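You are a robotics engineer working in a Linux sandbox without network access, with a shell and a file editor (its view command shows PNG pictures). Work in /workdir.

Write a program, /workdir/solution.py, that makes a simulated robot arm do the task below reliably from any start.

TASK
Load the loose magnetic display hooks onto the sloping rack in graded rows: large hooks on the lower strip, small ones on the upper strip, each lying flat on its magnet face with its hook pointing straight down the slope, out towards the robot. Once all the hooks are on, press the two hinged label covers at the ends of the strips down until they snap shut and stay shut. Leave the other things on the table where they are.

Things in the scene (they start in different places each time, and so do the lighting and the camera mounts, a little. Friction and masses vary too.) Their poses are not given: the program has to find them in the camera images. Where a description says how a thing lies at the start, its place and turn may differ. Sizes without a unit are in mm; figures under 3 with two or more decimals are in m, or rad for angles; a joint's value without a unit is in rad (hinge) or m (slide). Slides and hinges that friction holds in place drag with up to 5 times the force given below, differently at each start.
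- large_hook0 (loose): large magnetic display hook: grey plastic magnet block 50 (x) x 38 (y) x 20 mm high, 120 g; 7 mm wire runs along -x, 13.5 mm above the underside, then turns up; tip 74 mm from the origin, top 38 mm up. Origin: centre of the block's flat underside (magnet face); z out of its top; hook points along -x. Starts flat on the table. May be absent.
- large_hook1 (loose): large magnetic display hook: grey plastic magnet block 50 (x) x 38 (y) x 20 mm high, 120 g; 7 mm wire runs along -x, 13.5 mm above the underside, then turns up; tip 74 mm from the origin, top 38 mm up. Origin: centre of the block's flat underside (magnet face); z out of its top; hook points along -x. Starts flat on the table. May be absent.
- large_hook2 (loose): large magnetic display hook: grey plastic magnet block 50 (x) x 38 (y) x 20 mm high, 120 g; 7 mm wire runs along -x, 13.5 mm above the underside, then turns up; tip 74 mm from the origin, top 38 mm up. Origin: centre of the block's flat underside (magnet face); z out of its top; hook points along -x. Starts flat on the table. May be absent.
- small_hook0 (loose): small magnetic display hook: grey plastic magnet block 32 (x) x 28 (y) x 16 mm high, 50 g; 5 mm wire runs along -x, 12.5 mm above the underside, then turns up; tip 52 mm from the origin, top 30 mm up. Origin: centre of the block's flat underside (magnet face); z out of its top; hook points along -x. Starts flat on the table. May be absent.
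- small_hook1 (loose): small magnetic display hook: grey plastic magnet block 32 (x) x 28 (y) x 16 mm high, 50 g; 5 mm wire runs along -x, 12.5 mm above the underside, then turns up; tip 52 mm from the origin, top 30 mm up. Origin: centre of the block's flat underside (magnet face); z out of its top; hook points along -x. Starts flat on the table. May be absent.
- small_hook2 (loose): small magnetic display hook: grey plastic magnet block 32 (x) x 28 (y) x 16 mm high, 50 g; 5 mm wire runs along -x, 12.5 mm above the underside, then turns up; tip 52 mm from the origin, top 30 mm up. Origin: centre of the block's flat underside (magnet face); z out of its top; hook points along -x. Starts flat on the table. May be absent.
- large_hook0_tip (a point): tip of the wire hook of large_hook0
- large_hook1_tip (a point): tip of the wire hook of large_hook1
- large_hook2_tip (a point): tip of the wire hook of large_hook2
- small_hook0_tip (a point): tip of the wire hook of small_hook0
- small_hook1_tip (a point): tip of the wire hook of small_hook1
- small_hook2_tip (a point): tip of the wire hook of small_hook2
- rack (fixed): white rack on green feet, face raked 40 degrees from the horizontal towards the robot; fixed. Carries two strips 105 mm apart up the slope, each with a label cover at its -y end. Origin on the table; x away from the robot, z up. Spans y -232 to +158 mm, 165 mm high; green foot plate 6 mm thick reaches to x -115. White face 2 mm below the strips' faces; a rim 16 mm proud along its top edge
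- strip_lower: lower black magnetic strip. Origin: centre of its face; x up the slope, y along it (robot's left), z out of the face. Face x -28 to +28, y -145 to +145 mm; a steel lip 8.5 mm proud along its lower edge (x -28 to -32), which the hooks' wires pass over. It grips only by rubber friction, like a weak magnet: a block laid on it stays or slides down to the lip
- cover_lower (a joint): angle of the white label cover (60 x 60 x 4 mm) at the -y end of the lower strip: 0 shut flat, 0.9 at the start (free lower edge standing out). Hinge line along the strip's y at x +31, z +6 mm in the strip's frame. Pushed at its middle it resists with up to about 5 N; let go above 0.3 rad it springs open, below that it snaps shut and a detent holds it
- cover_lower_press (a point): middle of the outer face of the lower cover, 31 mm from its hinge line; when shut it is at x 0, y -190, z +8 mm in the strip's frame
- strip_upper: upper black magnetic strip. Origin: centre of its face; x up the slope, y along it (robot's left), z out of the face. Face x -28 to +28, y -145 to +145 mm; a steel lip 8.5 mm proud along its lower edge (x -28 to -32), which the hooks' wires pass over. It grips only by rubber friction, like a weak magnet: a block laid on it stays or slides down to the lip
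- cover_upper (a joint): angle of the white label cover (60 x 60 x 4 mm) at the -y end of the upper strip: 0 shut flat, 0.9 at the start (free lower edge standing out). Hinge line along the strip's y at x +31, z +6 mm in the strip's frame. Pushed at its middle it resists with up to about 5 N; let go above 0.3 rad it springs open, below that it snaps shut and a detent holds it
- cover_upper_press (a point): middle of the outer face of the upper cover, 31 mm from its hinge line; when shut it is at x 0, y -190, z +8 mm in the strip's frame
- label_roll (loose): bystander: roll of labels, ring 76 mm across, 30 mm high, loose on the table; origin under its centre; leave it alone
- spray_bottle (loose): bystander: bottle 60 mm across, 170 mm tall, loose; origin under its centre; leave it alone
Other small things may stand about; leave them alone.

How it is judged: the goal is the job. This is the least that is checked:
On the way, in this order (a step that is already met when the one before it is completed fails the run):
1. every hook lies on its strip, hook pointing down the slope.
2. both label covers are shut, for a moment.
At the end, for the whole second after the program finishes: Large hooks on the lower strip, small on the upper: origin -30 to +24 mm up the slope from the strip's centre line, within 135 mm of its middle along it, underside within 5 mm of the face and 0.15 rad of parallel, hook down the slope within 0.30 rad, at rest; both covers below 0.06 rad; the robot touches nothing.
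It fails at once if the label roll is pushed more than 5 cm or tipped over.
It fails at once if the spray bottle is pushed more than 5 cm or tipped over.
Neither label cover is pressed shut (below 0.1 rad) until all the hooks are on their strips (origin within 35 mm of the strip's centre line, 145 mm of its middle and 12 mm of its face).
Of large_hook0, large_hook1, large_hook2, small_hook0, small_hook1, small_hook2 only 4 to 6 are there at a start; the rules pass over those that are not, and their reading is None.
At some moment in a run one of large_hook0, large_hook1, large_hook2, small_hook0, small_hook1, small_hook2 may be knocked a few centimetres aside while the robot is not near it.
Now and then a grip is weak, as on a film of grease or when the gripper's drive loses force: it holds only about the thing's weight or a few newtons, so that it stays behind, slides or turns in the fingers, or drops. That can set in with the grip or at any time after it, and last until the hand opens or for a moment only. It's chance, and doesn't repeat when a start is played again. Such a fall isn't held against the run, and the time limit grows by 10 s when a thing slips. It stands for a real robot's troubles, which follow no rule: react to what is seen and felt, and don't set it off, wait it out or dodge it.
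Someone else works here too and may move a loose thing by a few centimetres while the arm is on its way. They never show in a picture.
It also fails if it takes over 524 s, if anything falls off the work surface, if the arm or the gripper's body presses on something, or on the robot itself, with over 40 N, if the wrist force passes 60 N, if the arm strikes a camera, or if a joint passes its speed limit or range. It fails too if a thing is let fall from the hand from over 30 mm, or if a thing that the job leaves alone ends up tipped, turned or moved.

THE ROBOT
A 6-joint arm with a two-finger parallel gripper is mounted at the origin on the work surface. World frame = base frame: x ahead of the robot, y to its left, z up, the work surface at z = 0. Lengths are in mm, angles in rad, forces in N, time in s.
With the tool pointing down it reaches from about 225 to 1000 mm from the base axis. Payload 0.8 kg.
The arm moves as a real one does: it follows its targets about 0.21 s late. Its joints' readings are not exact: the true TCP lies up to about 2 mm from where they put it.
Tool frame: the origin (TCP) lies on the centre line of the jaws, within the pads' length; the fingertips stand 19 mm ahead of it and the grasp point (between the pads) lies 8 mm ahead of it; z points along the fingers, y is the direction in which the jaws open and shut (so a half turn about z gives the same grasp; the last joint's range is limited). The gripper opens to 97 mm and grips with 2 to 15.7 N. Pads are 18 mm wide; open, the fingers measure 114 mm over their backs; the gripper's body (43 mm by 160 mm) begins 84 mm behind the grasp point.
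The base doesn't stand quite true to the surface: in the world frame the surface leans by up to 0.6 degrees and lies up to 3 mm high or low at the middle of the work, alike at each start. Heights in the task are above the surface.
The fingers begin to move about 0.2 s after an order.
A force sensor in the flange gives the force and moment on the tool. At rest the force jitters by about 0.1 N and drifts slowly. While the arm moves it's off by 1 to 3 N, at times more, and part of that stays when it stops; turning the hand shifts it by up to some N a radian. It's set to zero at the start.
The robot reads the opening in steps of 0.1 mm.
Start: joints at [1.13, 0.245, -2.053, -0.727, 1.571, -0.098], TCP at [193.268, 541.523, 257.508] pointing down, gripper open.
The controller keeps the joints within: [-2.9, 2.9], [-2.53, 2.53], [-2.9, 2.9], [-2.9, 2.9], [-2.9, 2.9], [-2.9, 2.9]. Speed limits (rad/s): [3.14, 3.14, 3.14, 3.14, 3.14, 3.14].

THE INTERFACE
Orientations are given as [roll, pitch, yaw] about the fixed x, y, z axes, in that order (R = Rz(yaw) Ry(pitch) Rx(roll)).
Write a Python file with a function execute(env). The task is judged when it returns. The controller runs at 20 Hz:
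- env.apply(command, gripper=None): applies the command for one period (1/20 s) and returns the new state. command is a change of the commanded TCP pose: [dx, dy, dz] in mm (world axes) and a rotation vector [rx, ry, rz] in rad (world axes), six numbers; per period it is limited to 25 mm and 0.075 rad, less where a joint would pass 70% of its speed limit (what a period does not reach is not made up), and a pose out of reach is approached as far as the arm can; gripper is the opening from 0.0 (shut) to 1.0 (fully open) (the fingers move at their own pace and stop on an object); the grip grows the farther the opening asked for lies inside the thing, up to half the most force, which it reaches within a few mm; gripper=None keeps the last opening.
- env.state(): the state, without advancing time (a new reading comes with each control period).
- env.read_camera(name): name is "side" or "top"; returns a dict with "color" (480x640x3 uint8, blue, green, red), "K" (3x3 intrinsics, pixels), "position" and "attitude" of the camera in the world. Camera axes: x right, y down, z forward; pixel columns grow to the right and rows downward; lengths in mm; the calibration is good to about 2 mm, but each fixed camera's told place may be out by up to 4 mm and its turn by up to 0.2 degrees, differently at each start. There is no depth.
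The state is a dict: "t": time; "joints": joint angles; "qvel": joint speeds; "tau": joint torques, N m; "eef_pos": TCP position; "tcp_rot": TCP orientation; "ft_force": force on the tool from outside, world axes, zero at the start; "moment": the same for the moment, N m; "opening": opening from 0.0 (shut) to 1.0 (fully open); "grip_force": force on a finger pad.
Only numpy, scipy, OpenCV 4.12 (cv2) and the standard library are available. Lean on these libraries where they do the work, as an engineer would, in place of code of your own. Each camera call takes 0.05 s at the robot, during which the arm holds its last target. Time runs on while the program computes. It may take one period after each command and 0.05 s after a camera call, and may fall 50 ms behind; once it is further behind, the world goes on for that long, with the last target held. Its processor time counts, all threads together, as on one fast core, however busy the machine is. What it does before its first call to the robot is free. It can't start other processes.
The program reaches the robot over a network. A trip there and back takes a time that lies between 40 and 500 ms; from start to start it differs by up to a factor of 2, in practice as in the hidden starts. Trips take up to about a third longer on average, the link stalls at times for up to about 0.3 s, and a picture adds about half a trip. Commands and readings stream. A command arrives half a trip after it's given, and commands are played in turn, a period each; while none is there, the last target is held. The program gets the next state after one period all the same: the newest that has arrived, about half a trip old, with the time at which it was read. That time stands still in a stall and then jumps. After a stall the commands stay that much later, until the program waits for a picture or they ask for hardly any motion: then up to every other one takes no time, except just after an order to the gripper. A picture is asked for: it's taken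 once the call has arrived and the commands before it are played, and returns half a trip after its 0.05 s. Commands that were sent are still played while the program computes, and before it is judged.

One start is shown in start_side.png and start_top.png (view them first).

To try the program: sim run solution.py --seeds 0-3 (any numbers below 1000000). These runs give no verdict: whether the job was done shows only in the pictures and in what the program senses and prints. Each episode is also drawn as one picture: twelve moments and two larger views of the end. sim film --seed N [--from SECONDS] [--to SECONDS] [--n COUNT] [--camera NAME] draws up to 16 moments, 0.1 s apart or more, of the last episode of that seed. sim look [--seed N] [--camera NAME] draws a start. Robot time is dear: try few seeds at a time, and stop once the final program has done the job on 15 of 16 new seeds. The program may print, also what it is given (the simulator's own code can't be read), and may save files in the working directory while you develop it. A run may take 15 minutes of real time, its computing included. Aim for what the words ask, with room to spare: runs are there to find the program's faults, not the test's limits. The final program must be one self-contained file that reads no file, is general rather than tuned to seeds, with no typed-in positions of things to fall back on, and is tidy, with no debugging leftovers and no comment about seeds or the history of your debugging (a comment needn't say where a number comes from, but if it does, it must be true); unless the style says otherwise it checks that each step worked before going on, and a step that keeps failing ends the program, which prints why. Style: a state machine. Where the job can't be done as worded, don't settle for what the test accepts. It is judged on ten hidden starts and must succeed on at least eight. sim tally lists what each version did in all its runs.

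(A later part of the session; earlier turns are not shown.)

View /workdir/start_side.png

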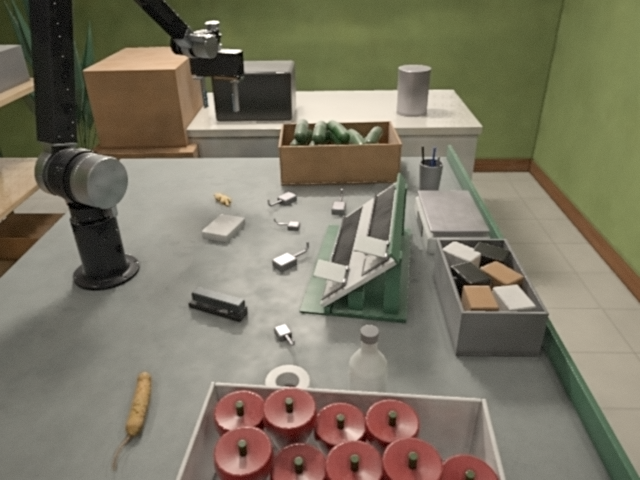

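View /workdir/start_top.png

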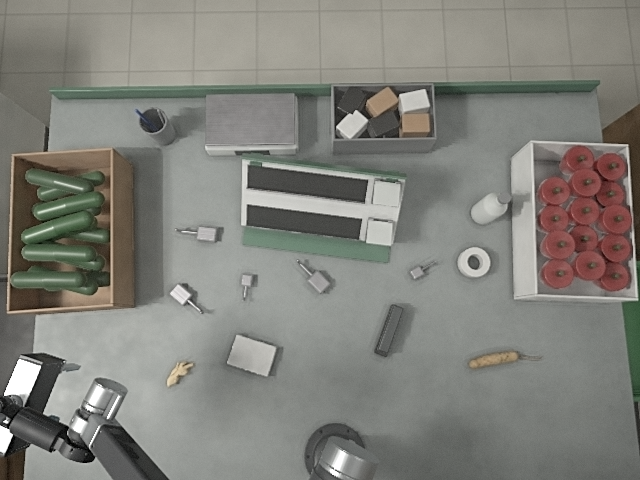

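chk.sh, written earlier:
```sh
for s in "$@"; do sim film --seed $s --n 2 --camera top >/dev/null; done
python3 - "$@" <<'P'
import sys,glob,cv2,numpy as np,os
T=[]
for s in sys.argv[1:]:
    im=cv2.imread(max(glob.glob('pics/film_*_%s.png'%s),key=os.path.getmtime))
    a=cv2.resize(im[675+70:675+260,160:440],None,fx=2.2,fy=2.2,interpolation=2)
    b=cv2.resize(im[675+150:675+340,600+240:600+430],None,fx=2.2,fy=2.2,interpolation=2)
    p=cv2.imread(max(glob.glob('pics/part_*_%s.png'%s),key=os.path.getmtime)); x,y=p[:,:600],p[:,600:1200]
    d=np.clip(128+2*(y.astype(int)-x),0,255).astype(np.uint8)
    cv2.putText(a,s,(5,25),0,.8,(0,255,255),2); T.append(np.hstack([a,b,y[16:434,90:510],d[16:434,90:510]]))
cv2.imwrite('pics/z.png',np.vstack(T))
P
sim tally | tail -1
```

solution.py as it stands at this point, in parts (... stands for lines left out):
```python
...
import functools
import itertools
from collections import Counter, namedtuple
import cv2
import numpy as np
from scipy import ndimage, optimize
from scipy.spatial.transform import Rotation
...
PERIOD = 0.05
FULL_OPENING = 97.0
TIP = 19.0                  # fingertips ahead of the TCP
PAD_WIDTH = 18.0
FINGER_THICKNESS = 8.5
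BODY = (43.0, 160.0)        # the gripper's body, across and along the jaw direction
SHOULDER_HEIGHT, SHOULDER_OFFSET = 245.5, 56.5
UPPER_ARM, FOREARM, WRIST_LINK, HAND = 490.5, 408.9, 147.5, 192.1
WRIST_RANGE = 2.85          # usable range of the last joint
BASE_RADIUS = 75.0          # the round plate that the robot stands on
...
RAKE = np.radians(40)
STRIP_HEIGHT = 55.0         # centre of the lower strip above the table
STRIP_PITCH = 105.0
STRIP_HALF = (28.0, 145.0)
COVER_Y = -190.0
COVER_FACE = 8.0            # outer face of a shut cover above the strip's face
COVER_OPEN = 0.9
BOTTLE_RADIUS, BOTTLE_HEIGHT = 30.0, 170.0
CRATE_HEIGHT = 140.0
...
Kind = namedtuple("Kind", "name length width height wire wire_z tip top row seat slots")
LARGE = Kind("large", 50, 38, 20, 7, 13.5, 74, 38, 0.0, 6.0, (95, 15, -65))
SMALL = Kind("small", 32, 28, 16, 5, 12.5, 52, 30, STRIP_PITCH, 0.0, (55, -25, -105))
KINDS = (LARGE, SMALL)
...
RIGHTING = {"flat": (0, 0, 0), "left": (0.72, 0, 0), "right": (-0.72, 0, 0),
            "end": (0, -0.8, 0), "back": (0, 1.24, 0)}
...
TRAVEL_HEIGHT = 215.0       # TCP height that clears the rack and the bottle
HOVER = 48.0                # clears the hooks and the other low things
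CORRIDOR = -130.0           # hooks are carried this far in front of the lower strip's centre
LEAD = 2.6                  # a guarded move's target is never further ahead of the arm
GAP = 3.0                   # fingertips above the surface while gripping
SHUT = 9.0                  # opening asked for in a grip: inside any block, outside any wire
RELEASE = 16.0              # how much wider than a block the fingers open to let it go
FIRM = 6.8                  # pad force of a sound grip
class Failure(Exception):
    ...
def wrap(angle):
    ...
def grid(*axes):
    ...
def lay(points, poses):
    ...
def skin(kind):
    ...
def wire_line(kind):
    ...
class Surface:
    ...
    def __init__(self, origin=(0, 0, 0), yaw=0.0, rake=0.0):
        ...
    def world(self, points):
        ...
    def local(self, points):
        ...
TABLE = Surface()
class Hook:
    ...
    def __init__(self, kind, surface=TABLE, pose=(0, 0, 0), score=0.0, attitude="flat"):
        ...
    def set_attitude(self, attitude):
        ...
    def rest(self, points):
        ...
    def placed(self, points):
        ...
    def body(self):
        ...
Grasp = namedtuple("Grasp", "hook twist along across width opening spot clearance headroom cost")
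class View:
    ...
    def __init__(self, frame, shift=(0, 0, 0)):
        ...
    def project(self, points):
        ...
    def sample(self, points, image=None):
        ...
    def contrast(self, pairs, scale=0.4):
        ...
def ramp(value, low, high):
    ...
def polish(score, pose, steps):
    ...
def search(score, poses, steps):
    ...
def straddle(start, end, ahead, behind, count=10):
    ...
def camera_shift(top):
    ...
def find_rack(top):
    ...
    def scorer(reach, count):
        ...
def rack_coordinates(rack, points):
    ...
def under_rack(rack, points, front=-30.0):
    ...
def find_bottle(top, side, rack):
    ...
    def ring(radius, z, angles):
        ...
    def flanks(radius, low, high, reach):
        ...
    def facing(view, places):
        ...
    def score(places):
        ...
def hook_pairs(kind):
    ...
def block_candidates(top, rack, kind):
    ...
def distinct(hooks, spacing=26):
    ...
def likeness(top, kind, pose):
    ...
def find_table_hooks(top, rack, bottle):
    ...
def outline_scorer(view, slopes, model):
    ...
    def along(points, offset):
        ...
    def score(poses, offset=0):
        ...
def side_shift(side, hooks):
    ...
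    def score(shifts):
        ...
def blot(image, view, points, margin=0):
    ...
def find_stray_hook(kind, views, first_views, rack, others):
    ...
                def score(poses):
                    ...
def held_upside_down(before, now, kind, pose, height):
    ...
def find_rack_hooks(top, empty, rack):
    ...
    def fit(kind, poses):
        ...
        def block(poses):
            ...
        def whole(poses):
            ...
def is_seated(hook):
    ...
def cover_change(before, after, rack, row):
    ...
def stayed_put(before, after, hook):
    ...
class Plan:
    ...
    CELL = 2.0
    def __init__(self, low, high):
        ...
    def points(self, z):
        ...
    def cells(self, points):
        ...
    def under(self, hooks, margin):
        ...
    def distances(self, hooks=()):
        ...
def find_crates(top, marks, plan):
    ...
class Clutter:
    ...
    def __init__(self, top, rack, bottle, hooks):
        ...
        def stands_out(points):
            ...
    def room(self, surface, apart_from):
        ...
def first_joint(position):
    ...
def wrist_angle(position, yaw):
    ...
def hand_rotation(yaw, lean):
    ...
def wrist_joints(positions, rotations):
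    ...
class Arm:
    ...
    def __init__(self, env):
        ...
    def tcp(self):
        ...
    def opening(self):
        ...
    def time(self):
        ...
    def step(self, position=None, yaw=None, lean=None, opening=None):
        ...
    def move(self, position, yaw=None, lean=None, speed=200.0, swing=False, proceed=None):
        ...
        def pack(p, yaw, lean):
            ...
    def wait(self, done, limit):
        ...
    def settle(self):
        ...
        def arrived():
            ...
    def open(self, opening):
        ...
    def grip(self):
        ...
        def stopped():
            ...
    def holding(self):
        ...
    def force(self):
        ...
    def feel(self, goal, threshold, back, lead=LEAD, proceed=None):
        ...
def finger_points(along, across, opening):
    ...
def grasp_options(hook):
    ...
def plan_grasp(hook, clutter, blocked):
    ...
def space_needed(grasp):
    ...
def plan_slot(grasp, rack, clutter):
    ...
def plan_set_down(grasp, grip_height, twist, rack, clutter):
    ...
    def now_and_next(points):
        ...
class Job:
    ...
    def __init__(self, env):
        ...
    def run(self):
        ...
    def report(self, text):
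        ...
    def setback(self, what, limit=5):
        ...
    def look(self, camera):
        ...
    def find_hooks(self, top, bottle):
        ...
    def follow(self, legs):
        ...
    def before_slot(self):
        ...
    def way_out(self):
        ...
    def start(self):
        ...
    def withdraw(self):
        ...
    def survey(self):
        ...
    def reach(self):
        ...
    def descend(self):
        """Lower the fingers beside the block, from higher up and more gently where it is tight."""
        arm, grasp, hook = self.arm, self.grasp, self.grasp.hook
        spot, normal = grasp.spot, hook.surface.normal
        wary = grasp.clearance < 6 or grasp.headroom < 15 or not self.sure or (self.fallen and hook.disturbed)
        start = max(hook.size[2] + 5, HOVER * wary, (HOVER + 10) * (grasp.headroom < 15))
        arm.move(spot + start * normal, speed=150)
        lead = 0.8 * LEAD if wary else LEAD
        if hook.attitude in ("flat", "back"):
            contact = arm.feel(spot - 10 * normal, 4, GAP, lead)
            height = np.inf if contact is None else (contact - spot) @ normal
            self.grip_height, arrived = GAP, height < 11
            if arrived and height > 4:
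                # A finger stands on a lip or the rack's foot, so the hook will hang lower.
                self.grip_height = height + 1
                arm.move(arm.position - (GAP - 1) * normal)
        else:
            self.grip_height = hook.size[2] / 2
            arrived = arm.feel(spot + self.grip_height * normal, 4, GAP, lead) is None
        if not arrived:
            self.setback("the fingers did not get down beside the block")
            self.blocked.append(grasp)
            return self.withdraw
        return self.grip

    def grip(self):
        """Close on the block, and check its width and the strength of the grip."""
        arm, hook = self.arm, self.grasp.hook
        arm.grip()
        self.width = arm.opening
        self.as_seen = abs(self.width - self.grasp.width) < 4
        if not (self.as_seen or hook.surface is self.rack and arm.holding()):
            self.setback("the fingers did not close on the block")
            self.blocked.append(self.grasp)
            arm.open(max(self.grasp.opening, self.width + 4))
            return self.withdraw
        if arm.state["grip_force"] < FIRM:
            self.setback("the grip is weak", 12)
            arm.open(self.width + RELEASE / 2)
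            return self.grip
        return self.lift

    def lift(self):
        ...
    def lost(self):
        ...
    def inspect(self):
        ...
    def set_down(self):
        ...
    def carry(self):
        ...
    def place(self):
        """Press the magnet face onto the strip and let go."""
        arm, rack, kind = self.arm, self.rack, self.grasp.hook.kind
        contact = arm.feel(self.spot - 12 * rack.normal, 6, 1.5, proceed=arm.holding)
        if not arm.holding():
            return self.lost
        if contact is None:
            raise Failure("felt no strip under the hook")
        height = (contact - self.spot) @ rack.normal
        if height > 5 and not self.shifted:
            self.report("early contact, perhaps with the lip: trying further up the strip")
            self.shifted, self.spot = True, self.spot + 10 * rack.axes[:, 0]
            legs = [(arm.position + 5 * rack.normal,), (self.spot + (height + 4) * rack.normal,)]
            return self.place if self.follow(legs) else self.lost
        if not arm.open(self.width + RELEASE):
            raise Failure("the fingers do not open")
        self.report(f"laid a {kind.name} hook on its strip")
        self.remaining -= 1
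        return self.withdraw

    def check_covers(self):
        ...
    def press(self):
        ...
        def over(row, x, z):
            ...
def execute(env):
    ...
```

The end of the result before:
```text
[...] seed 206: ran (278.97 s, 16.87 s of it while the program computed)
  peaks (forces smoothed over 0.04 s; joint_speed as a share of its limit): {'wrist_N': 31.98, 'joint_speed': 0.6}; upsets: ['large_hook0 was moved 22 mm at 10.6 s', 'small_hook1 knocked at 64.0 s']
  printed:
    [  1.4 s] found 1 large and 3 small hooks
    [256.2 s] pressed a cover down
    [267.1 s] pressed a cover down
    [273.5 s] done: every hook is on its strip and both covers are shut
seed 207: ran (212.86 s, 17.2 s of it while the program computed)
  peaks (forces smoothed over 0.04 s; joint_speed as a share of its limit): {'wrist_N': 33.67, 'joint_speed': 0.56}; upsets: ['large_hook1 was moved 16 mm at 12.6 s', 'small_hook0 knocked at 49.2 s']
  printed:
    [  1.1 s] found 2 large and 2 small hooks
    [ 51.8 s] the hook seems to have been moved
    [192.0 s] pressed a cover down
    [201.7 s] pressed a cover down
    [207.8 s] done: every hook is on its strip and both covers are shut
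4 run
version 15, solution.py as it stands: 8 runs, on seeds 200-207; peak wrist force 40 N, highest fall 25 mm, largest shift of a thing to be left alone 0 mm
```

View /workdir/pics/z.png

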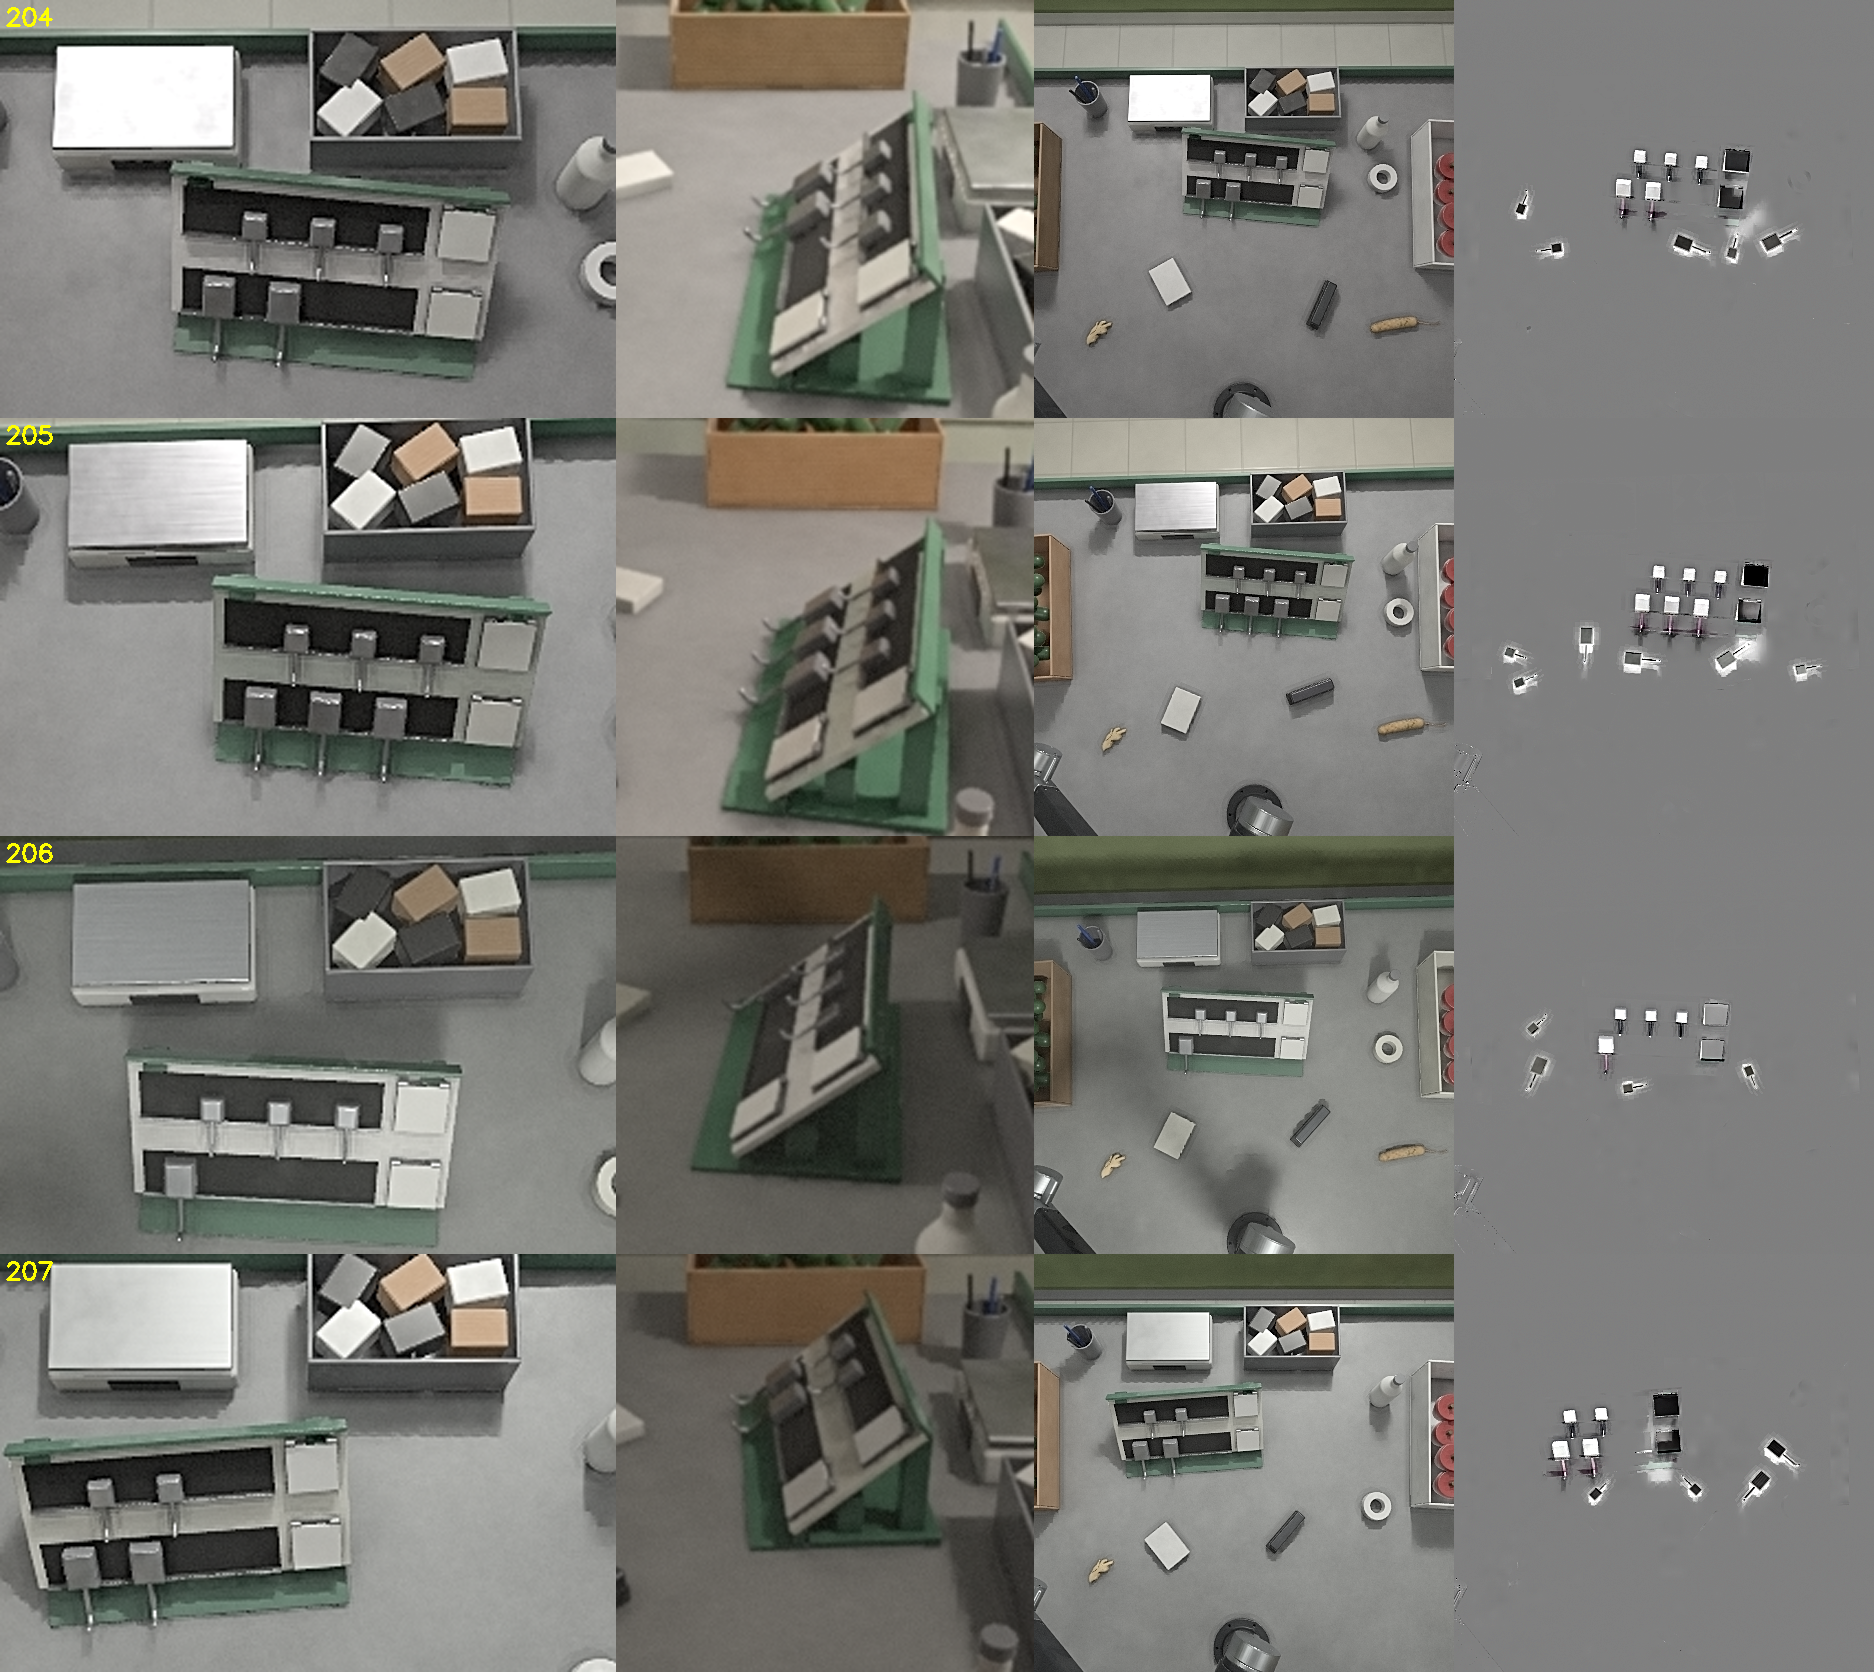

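```bash
cd /workdir && grep -A16 "seed 206:" f2.txt | cut -c1-70; sim run solution.py --seeds 208-211 | tee f3.txt | grep -v "laid a\|hooks in place\|drawn"; sh chk.sh 208 209 210 211
```

View /workdir/pics/z.png

```text
seed 206: ran (278.97 s, 16.87 s of it while the program computed)
  peaks (forces smoothed over 0.04 s; joint_speed as a share of its li
  printed:
    [  1.4 s] found 1 large and 3 small hooks
    [  1.4 s] hooks in place: 0, to do: 4
    [ 42.9 s] laid a small hook on its strip
    [ 47.1 s] hooks in place: 1, to do: 3
    [ 84.2 s] laid a small hook on its strip
    [ 88.5 s] hooks in place: 1, to do: 3
    [136.2 s] laid a small hook on its strip
    [140.5 s] hooks in place: 2, to do: 2
    [179.2 s] laid a small hook on its strip
    [183.9 s] hooks in place: 3, to do: 1
    [234.4 s] laid a large hook on its strip
    [238.9 s] hooks in place: 4, to do: 0
    [256.2 s] pressed a cover down
    [267.1 s] pressed a cover down
seed 208: ran (187.09 s, 15.22 s of it while the program computed)
  peaks (forces smoothed over 0.04 s; joint_speed as a share of its limit): {'wrist_N': 37.16, 'joint_speed': 0.56}; upsets: ['large_hook2 knocked at 33.4 s']
  printed:
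    [  0.9 s] found 1 large and 3 small hooks
    [166.9 s] pressed a cover down
    [176.4 s] pressed a cover down
    [182.5 s] done: every hook is on its strip and both covers are shut
seed 209: ran (321.92 s, 19.01 s of it while the program computed)
  peaks (forces smoothed over 0.04 s; joint_speed as a share of its limit): {'wrist_N': 35.4, 'joint_speed': 0.56}
  printed:
    [  1.5 s] found 2 large and 3 small hooks
    [174.0 s] a large hook had to be set down again
    [298.9 s] pressed a cover down
    [309.8 s] pressed a cover down
    [316.5 s] done: every hook is on its strip and both covers are shut
seed 210: ran (251.82 s, 16.62 s of it while the program computed)
  peaks (forces smoothed over 0.04 s; joint_speed as a share of its limit): {'wrist_N': 34.45, 'joint_speed': 0.58}; upsets: ['large_hook0 was moved 23 mm at 29.5 s', 'large_hook1 knocked at 45.2 s']
  printed:
    [  1.3 s] found 3 large and 1 small hooks
    [129.2 s] a large hook had to be set down again
    [230.2 s] pressed a cover down
    [240.6 s] pressed a cover down
    [246.8 s] done: every hook is on its strip and both covers are shut
seed 211: ran (190.77 s, 15.14 s of it while the program computed)
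  peaks (forces smoothed over 0.04 s; joint_speed as a share of its limit): {'wrist_N': 30.68, 'joint_speed': 0.57}; upsets: ['large_hook0 was moved 22 mm at 10.6 s', 'small_hook2 knocked at 30.0 s']
  printed:
    [  0.9 s] found 2 large and 2 small hooks
    [ 60.5 s] the grip is weak
    [170.7 s] pressed a cover down
    [179.8 s] pressed a cover down
    [186.0 s] done: every hook is on its strip and both covers are shut
4 run
version 15, solution.py as it stands: 12 runs, on seeds 200-211; peak wrist force 40 N, highest fall 25 mm, largest shift of a thing to be left alone 0 mm
```

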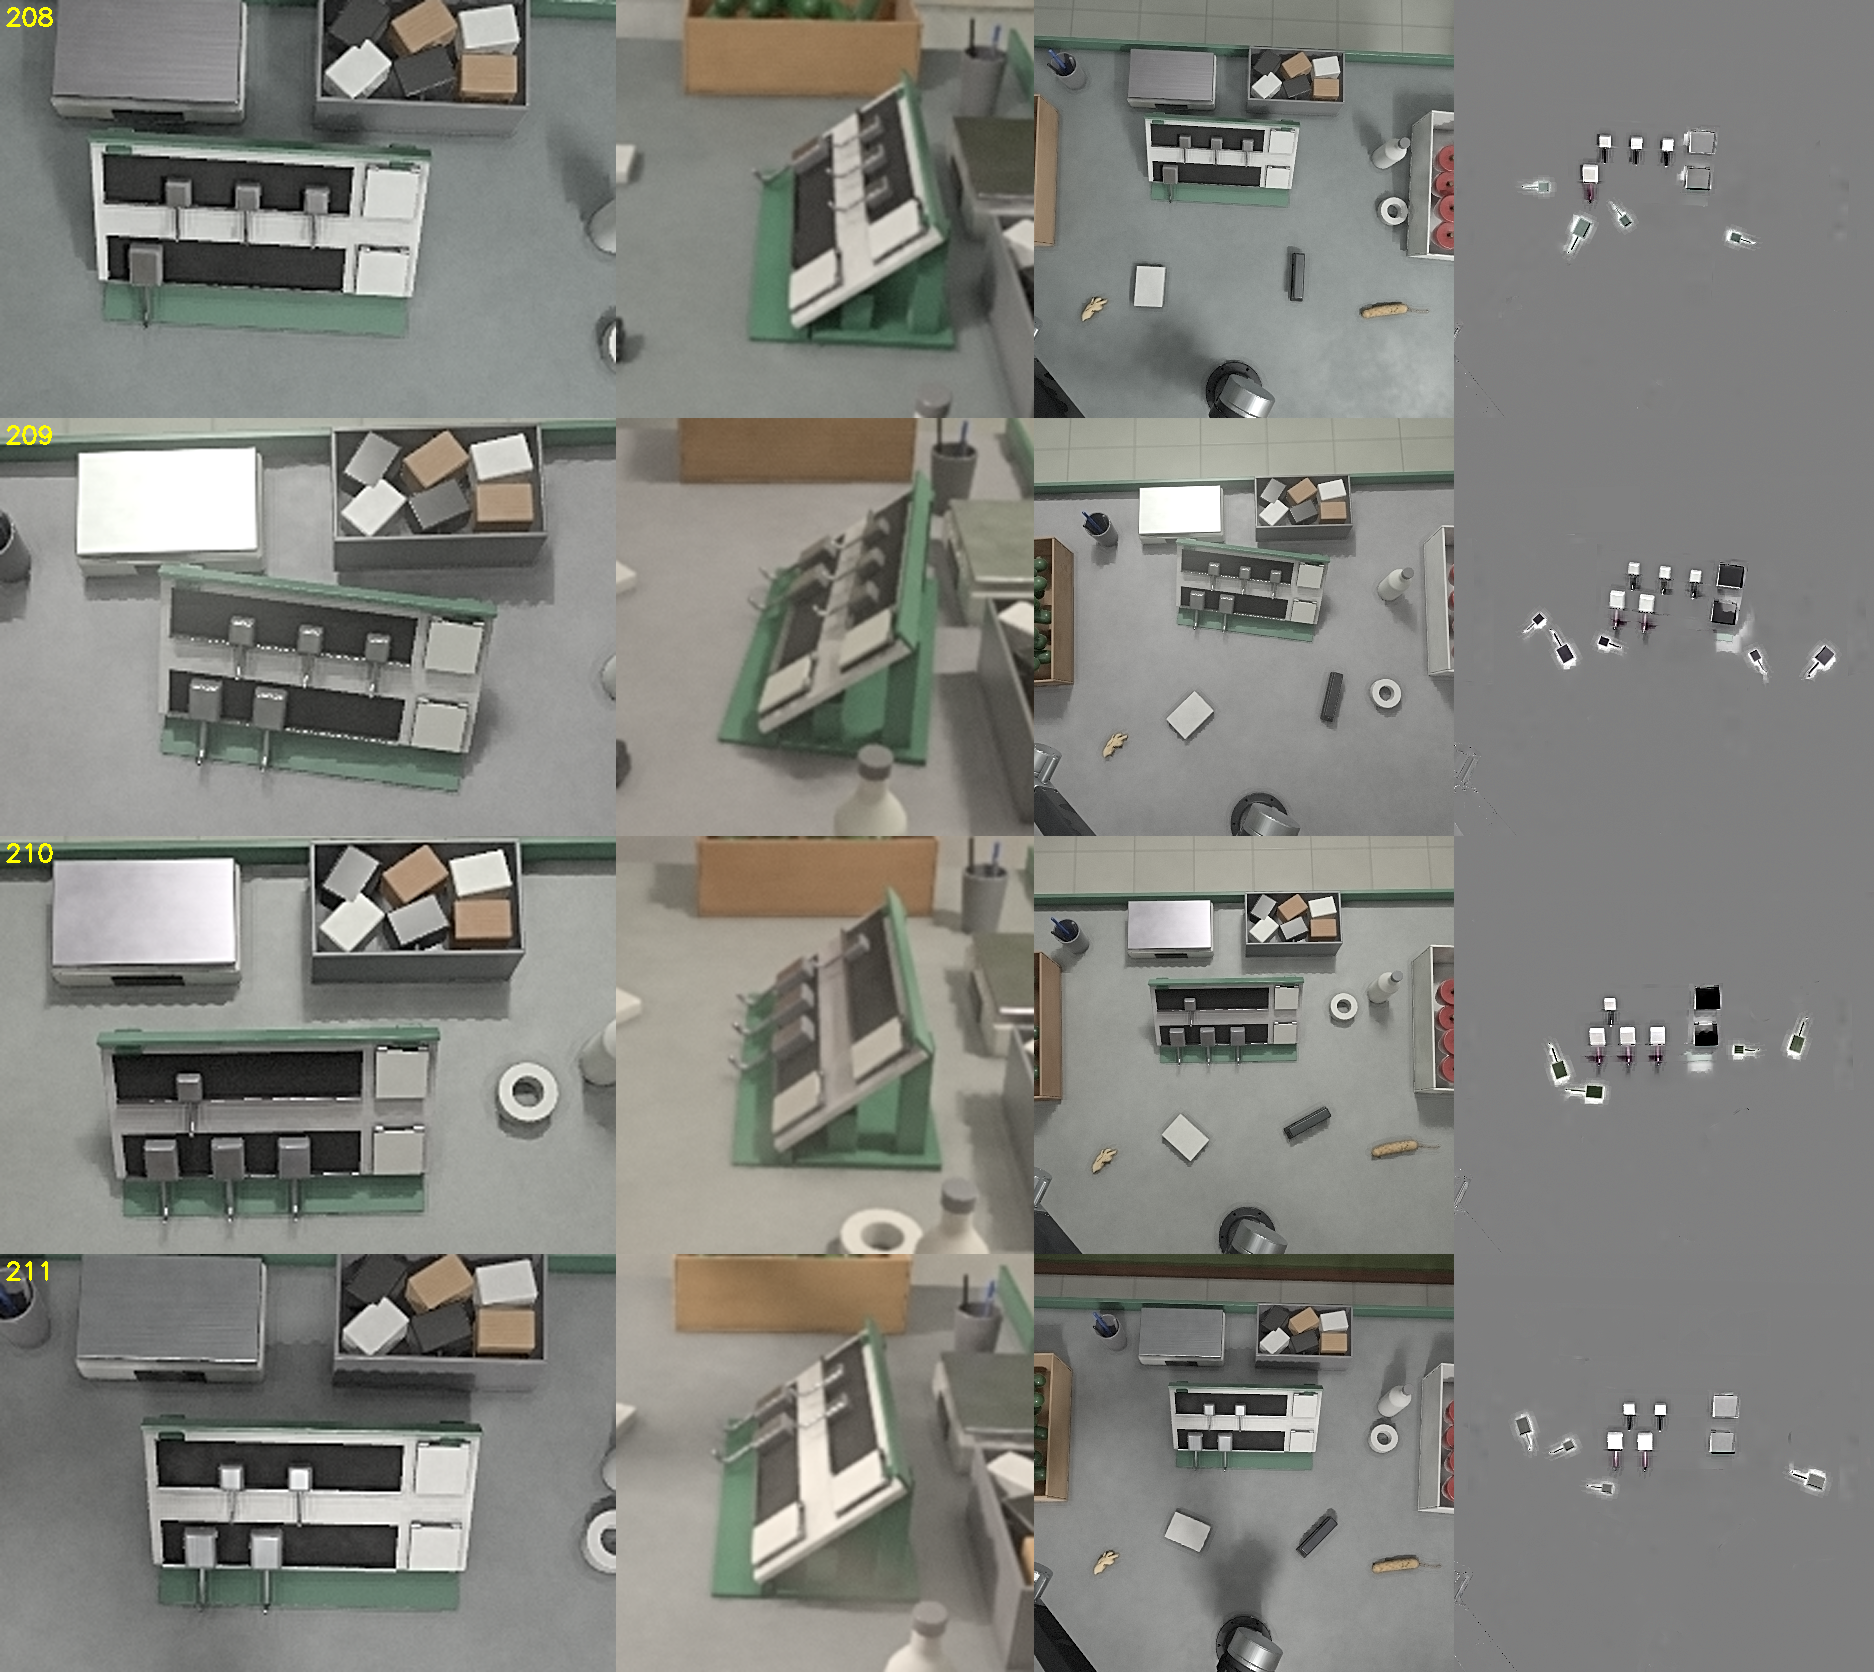

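```bash
cd /workdir && sim run solution.py --seeds 212-215 | tee f4.txt | grep -v "laid a\|hooks in place\|drawn"; sh chk.sh 212 213 214 215; md5sum solution.py
```

View /workdir/pics/z.png

```text
seed 212: ran (225.34 s, 16.82 s of it while the program computed)
  peaks (forces smoothed over 0.04 s; joint_speed as a share of its limit): {'wrist_N': 38.37, 'joint_speed': 0.58}
  printed:
    [  1.0 s] found 3 large and 1 small hooks
    [ 37.2 s] a small hook had to be set down again
    [204.5 s] pressed a cover down
    [214.4 s] pressed a cover down
    [220.5 s] done: every hook is on its strip and both covers are shut
seed 213: ran (321.03 s, 41.36 s of it while the program computed)
  peaks (forces smoothed over 0.04 s; joint_speed as a share of its limit): {'wrist_N': 39.78, 'joint_speed': 0.56}
  printed:
    [  1.5 s] found 3 large and 2 small hooks
    [ 26.6 s] the grip is weak
    [132.4 s] a large hook had to be set down again
    [294.7 s] pressed a cover down
    [304.9 s] pressed a cover down
    [311.2 s] done: every hook is on its strip and both covers are shut
seed 214: ran (208.95 s, 15.23 s of it while the program computed)
  peaks (forces smoothed over 0.04 s; joint_speed as a share of its limit): {'wrist_N': 34.27, 'joint_speed': 0.58}; upsets: ['large_hook0 was moved 24 mm at 10.6 s', 'small_hook2 knocked at 43.0 s']
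  printed:
    [  1.3 s] found 2 large and 2 small hooks
    [110.8 s] the grip is weak
    [187.0 s] pressed a cover down
    [197.3 s] pressed a cover down
    [203.5 s] done: every hook is on its strip and both covers are shut
seed 215: ran (262.84 s, 18.68 s of it while the program computed)
  peaks (forces smoothed over 0.04 s; joint_speed as a share of its limit): {'wrist_N': 36.63, 'joint_speed': 0.63}; upsets: ['large_hook0 knocked at 59.2 s', 'large_hook0 was moved 25 mm at 93.1 s']
  printed:
    [  1.2 s] found 2 large and 2 small hooks
    [ 95.3 s] the hook seems to have been moved
    [139.4 s] a large hook had to be set down again
    [241.8 s] pressed a cover down
    [251.8 s] pressed a cover down
    [257.9 s] done: every hook is on its strip and both covers are shut
4 run
version 15, solution.py as it stands: 16 runs, on seeds 200-215; peak wrist force 40 N, highest fall 25 mm, largest shift of a thing to be left alone 0 mm
7c76dbf3c97a0638e3d5df0dae1a7281  solution.py
```

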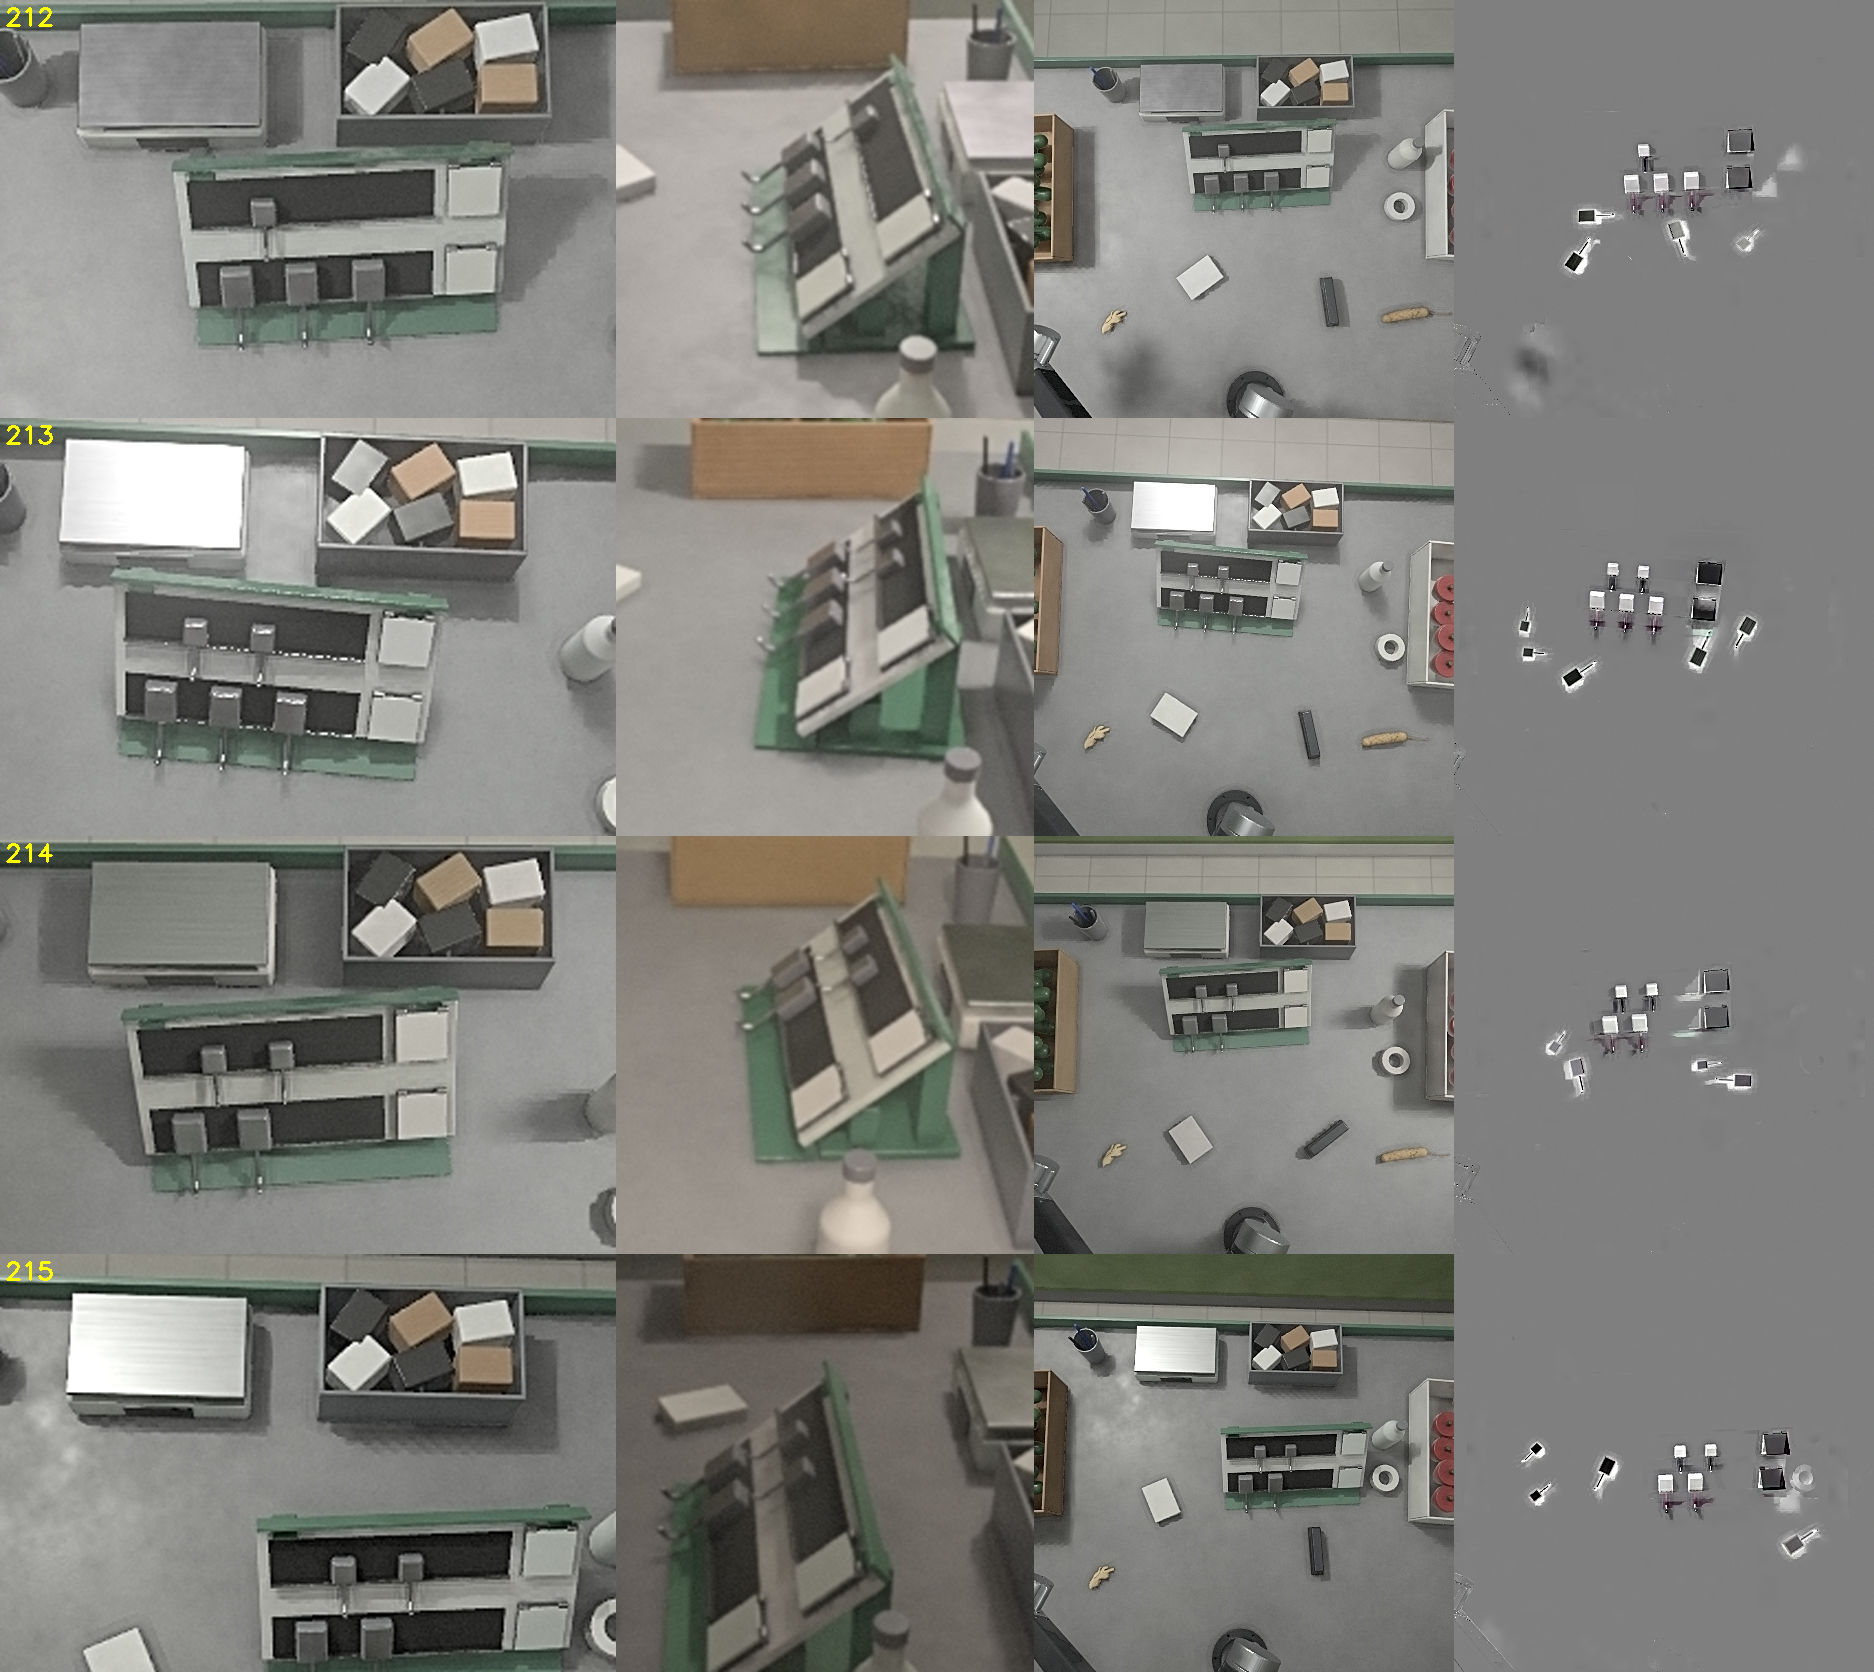

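```bash
cd /workdir && cat f[1-4].txt > all.txt; for k in "knocked at" "was moved" "grip is weak" "slipped" "set down again" "did not close" "did not get down" "seems to have" "early contact" "Stopped" "done:"; do echo "$k: $(grep -o "$k" all.txt | wc -l)"; done; grep -o "ran ([0-9.]*" all.txt | sort -t'(' -k2 -n | sed -n '1p;$p'; grep -n "open(\|seed\|pickle" solution.py | grep -v "arm.open\|def open"; sed -n '/seed 203:/,/done/p' all.txt | sed -n '7,16p'
```

```text
knocked at: 12
was moved: 8
grip is weak: 6
slipped: 1
set down again: 10
did not close: 1
did not get down: 0
seems to have: 2
early contact: 0
Stopped: 0
done:: 16
ran (187.09
ran (393.08
    [ 41.7 s] hooks in place: 0, to do: 6
    [ 74.4 s] laid a small hook on its strip
    [ 78.8 s] hooks in place: 1, to do: 5
    [113.2 s] laid a small hook on its strip
    [117.8 s] hooks in place: 2, to do: 4
    [142.5 s] the hook slipped from the fingers
    [149.3 s] hooks in place: 2, to do: 4
    [193.4 s] laid a small hook on its strip
    [198.2 s] hooks in place: 3, to do: 3
    [230.4 s] laid a large hook on its strip
```

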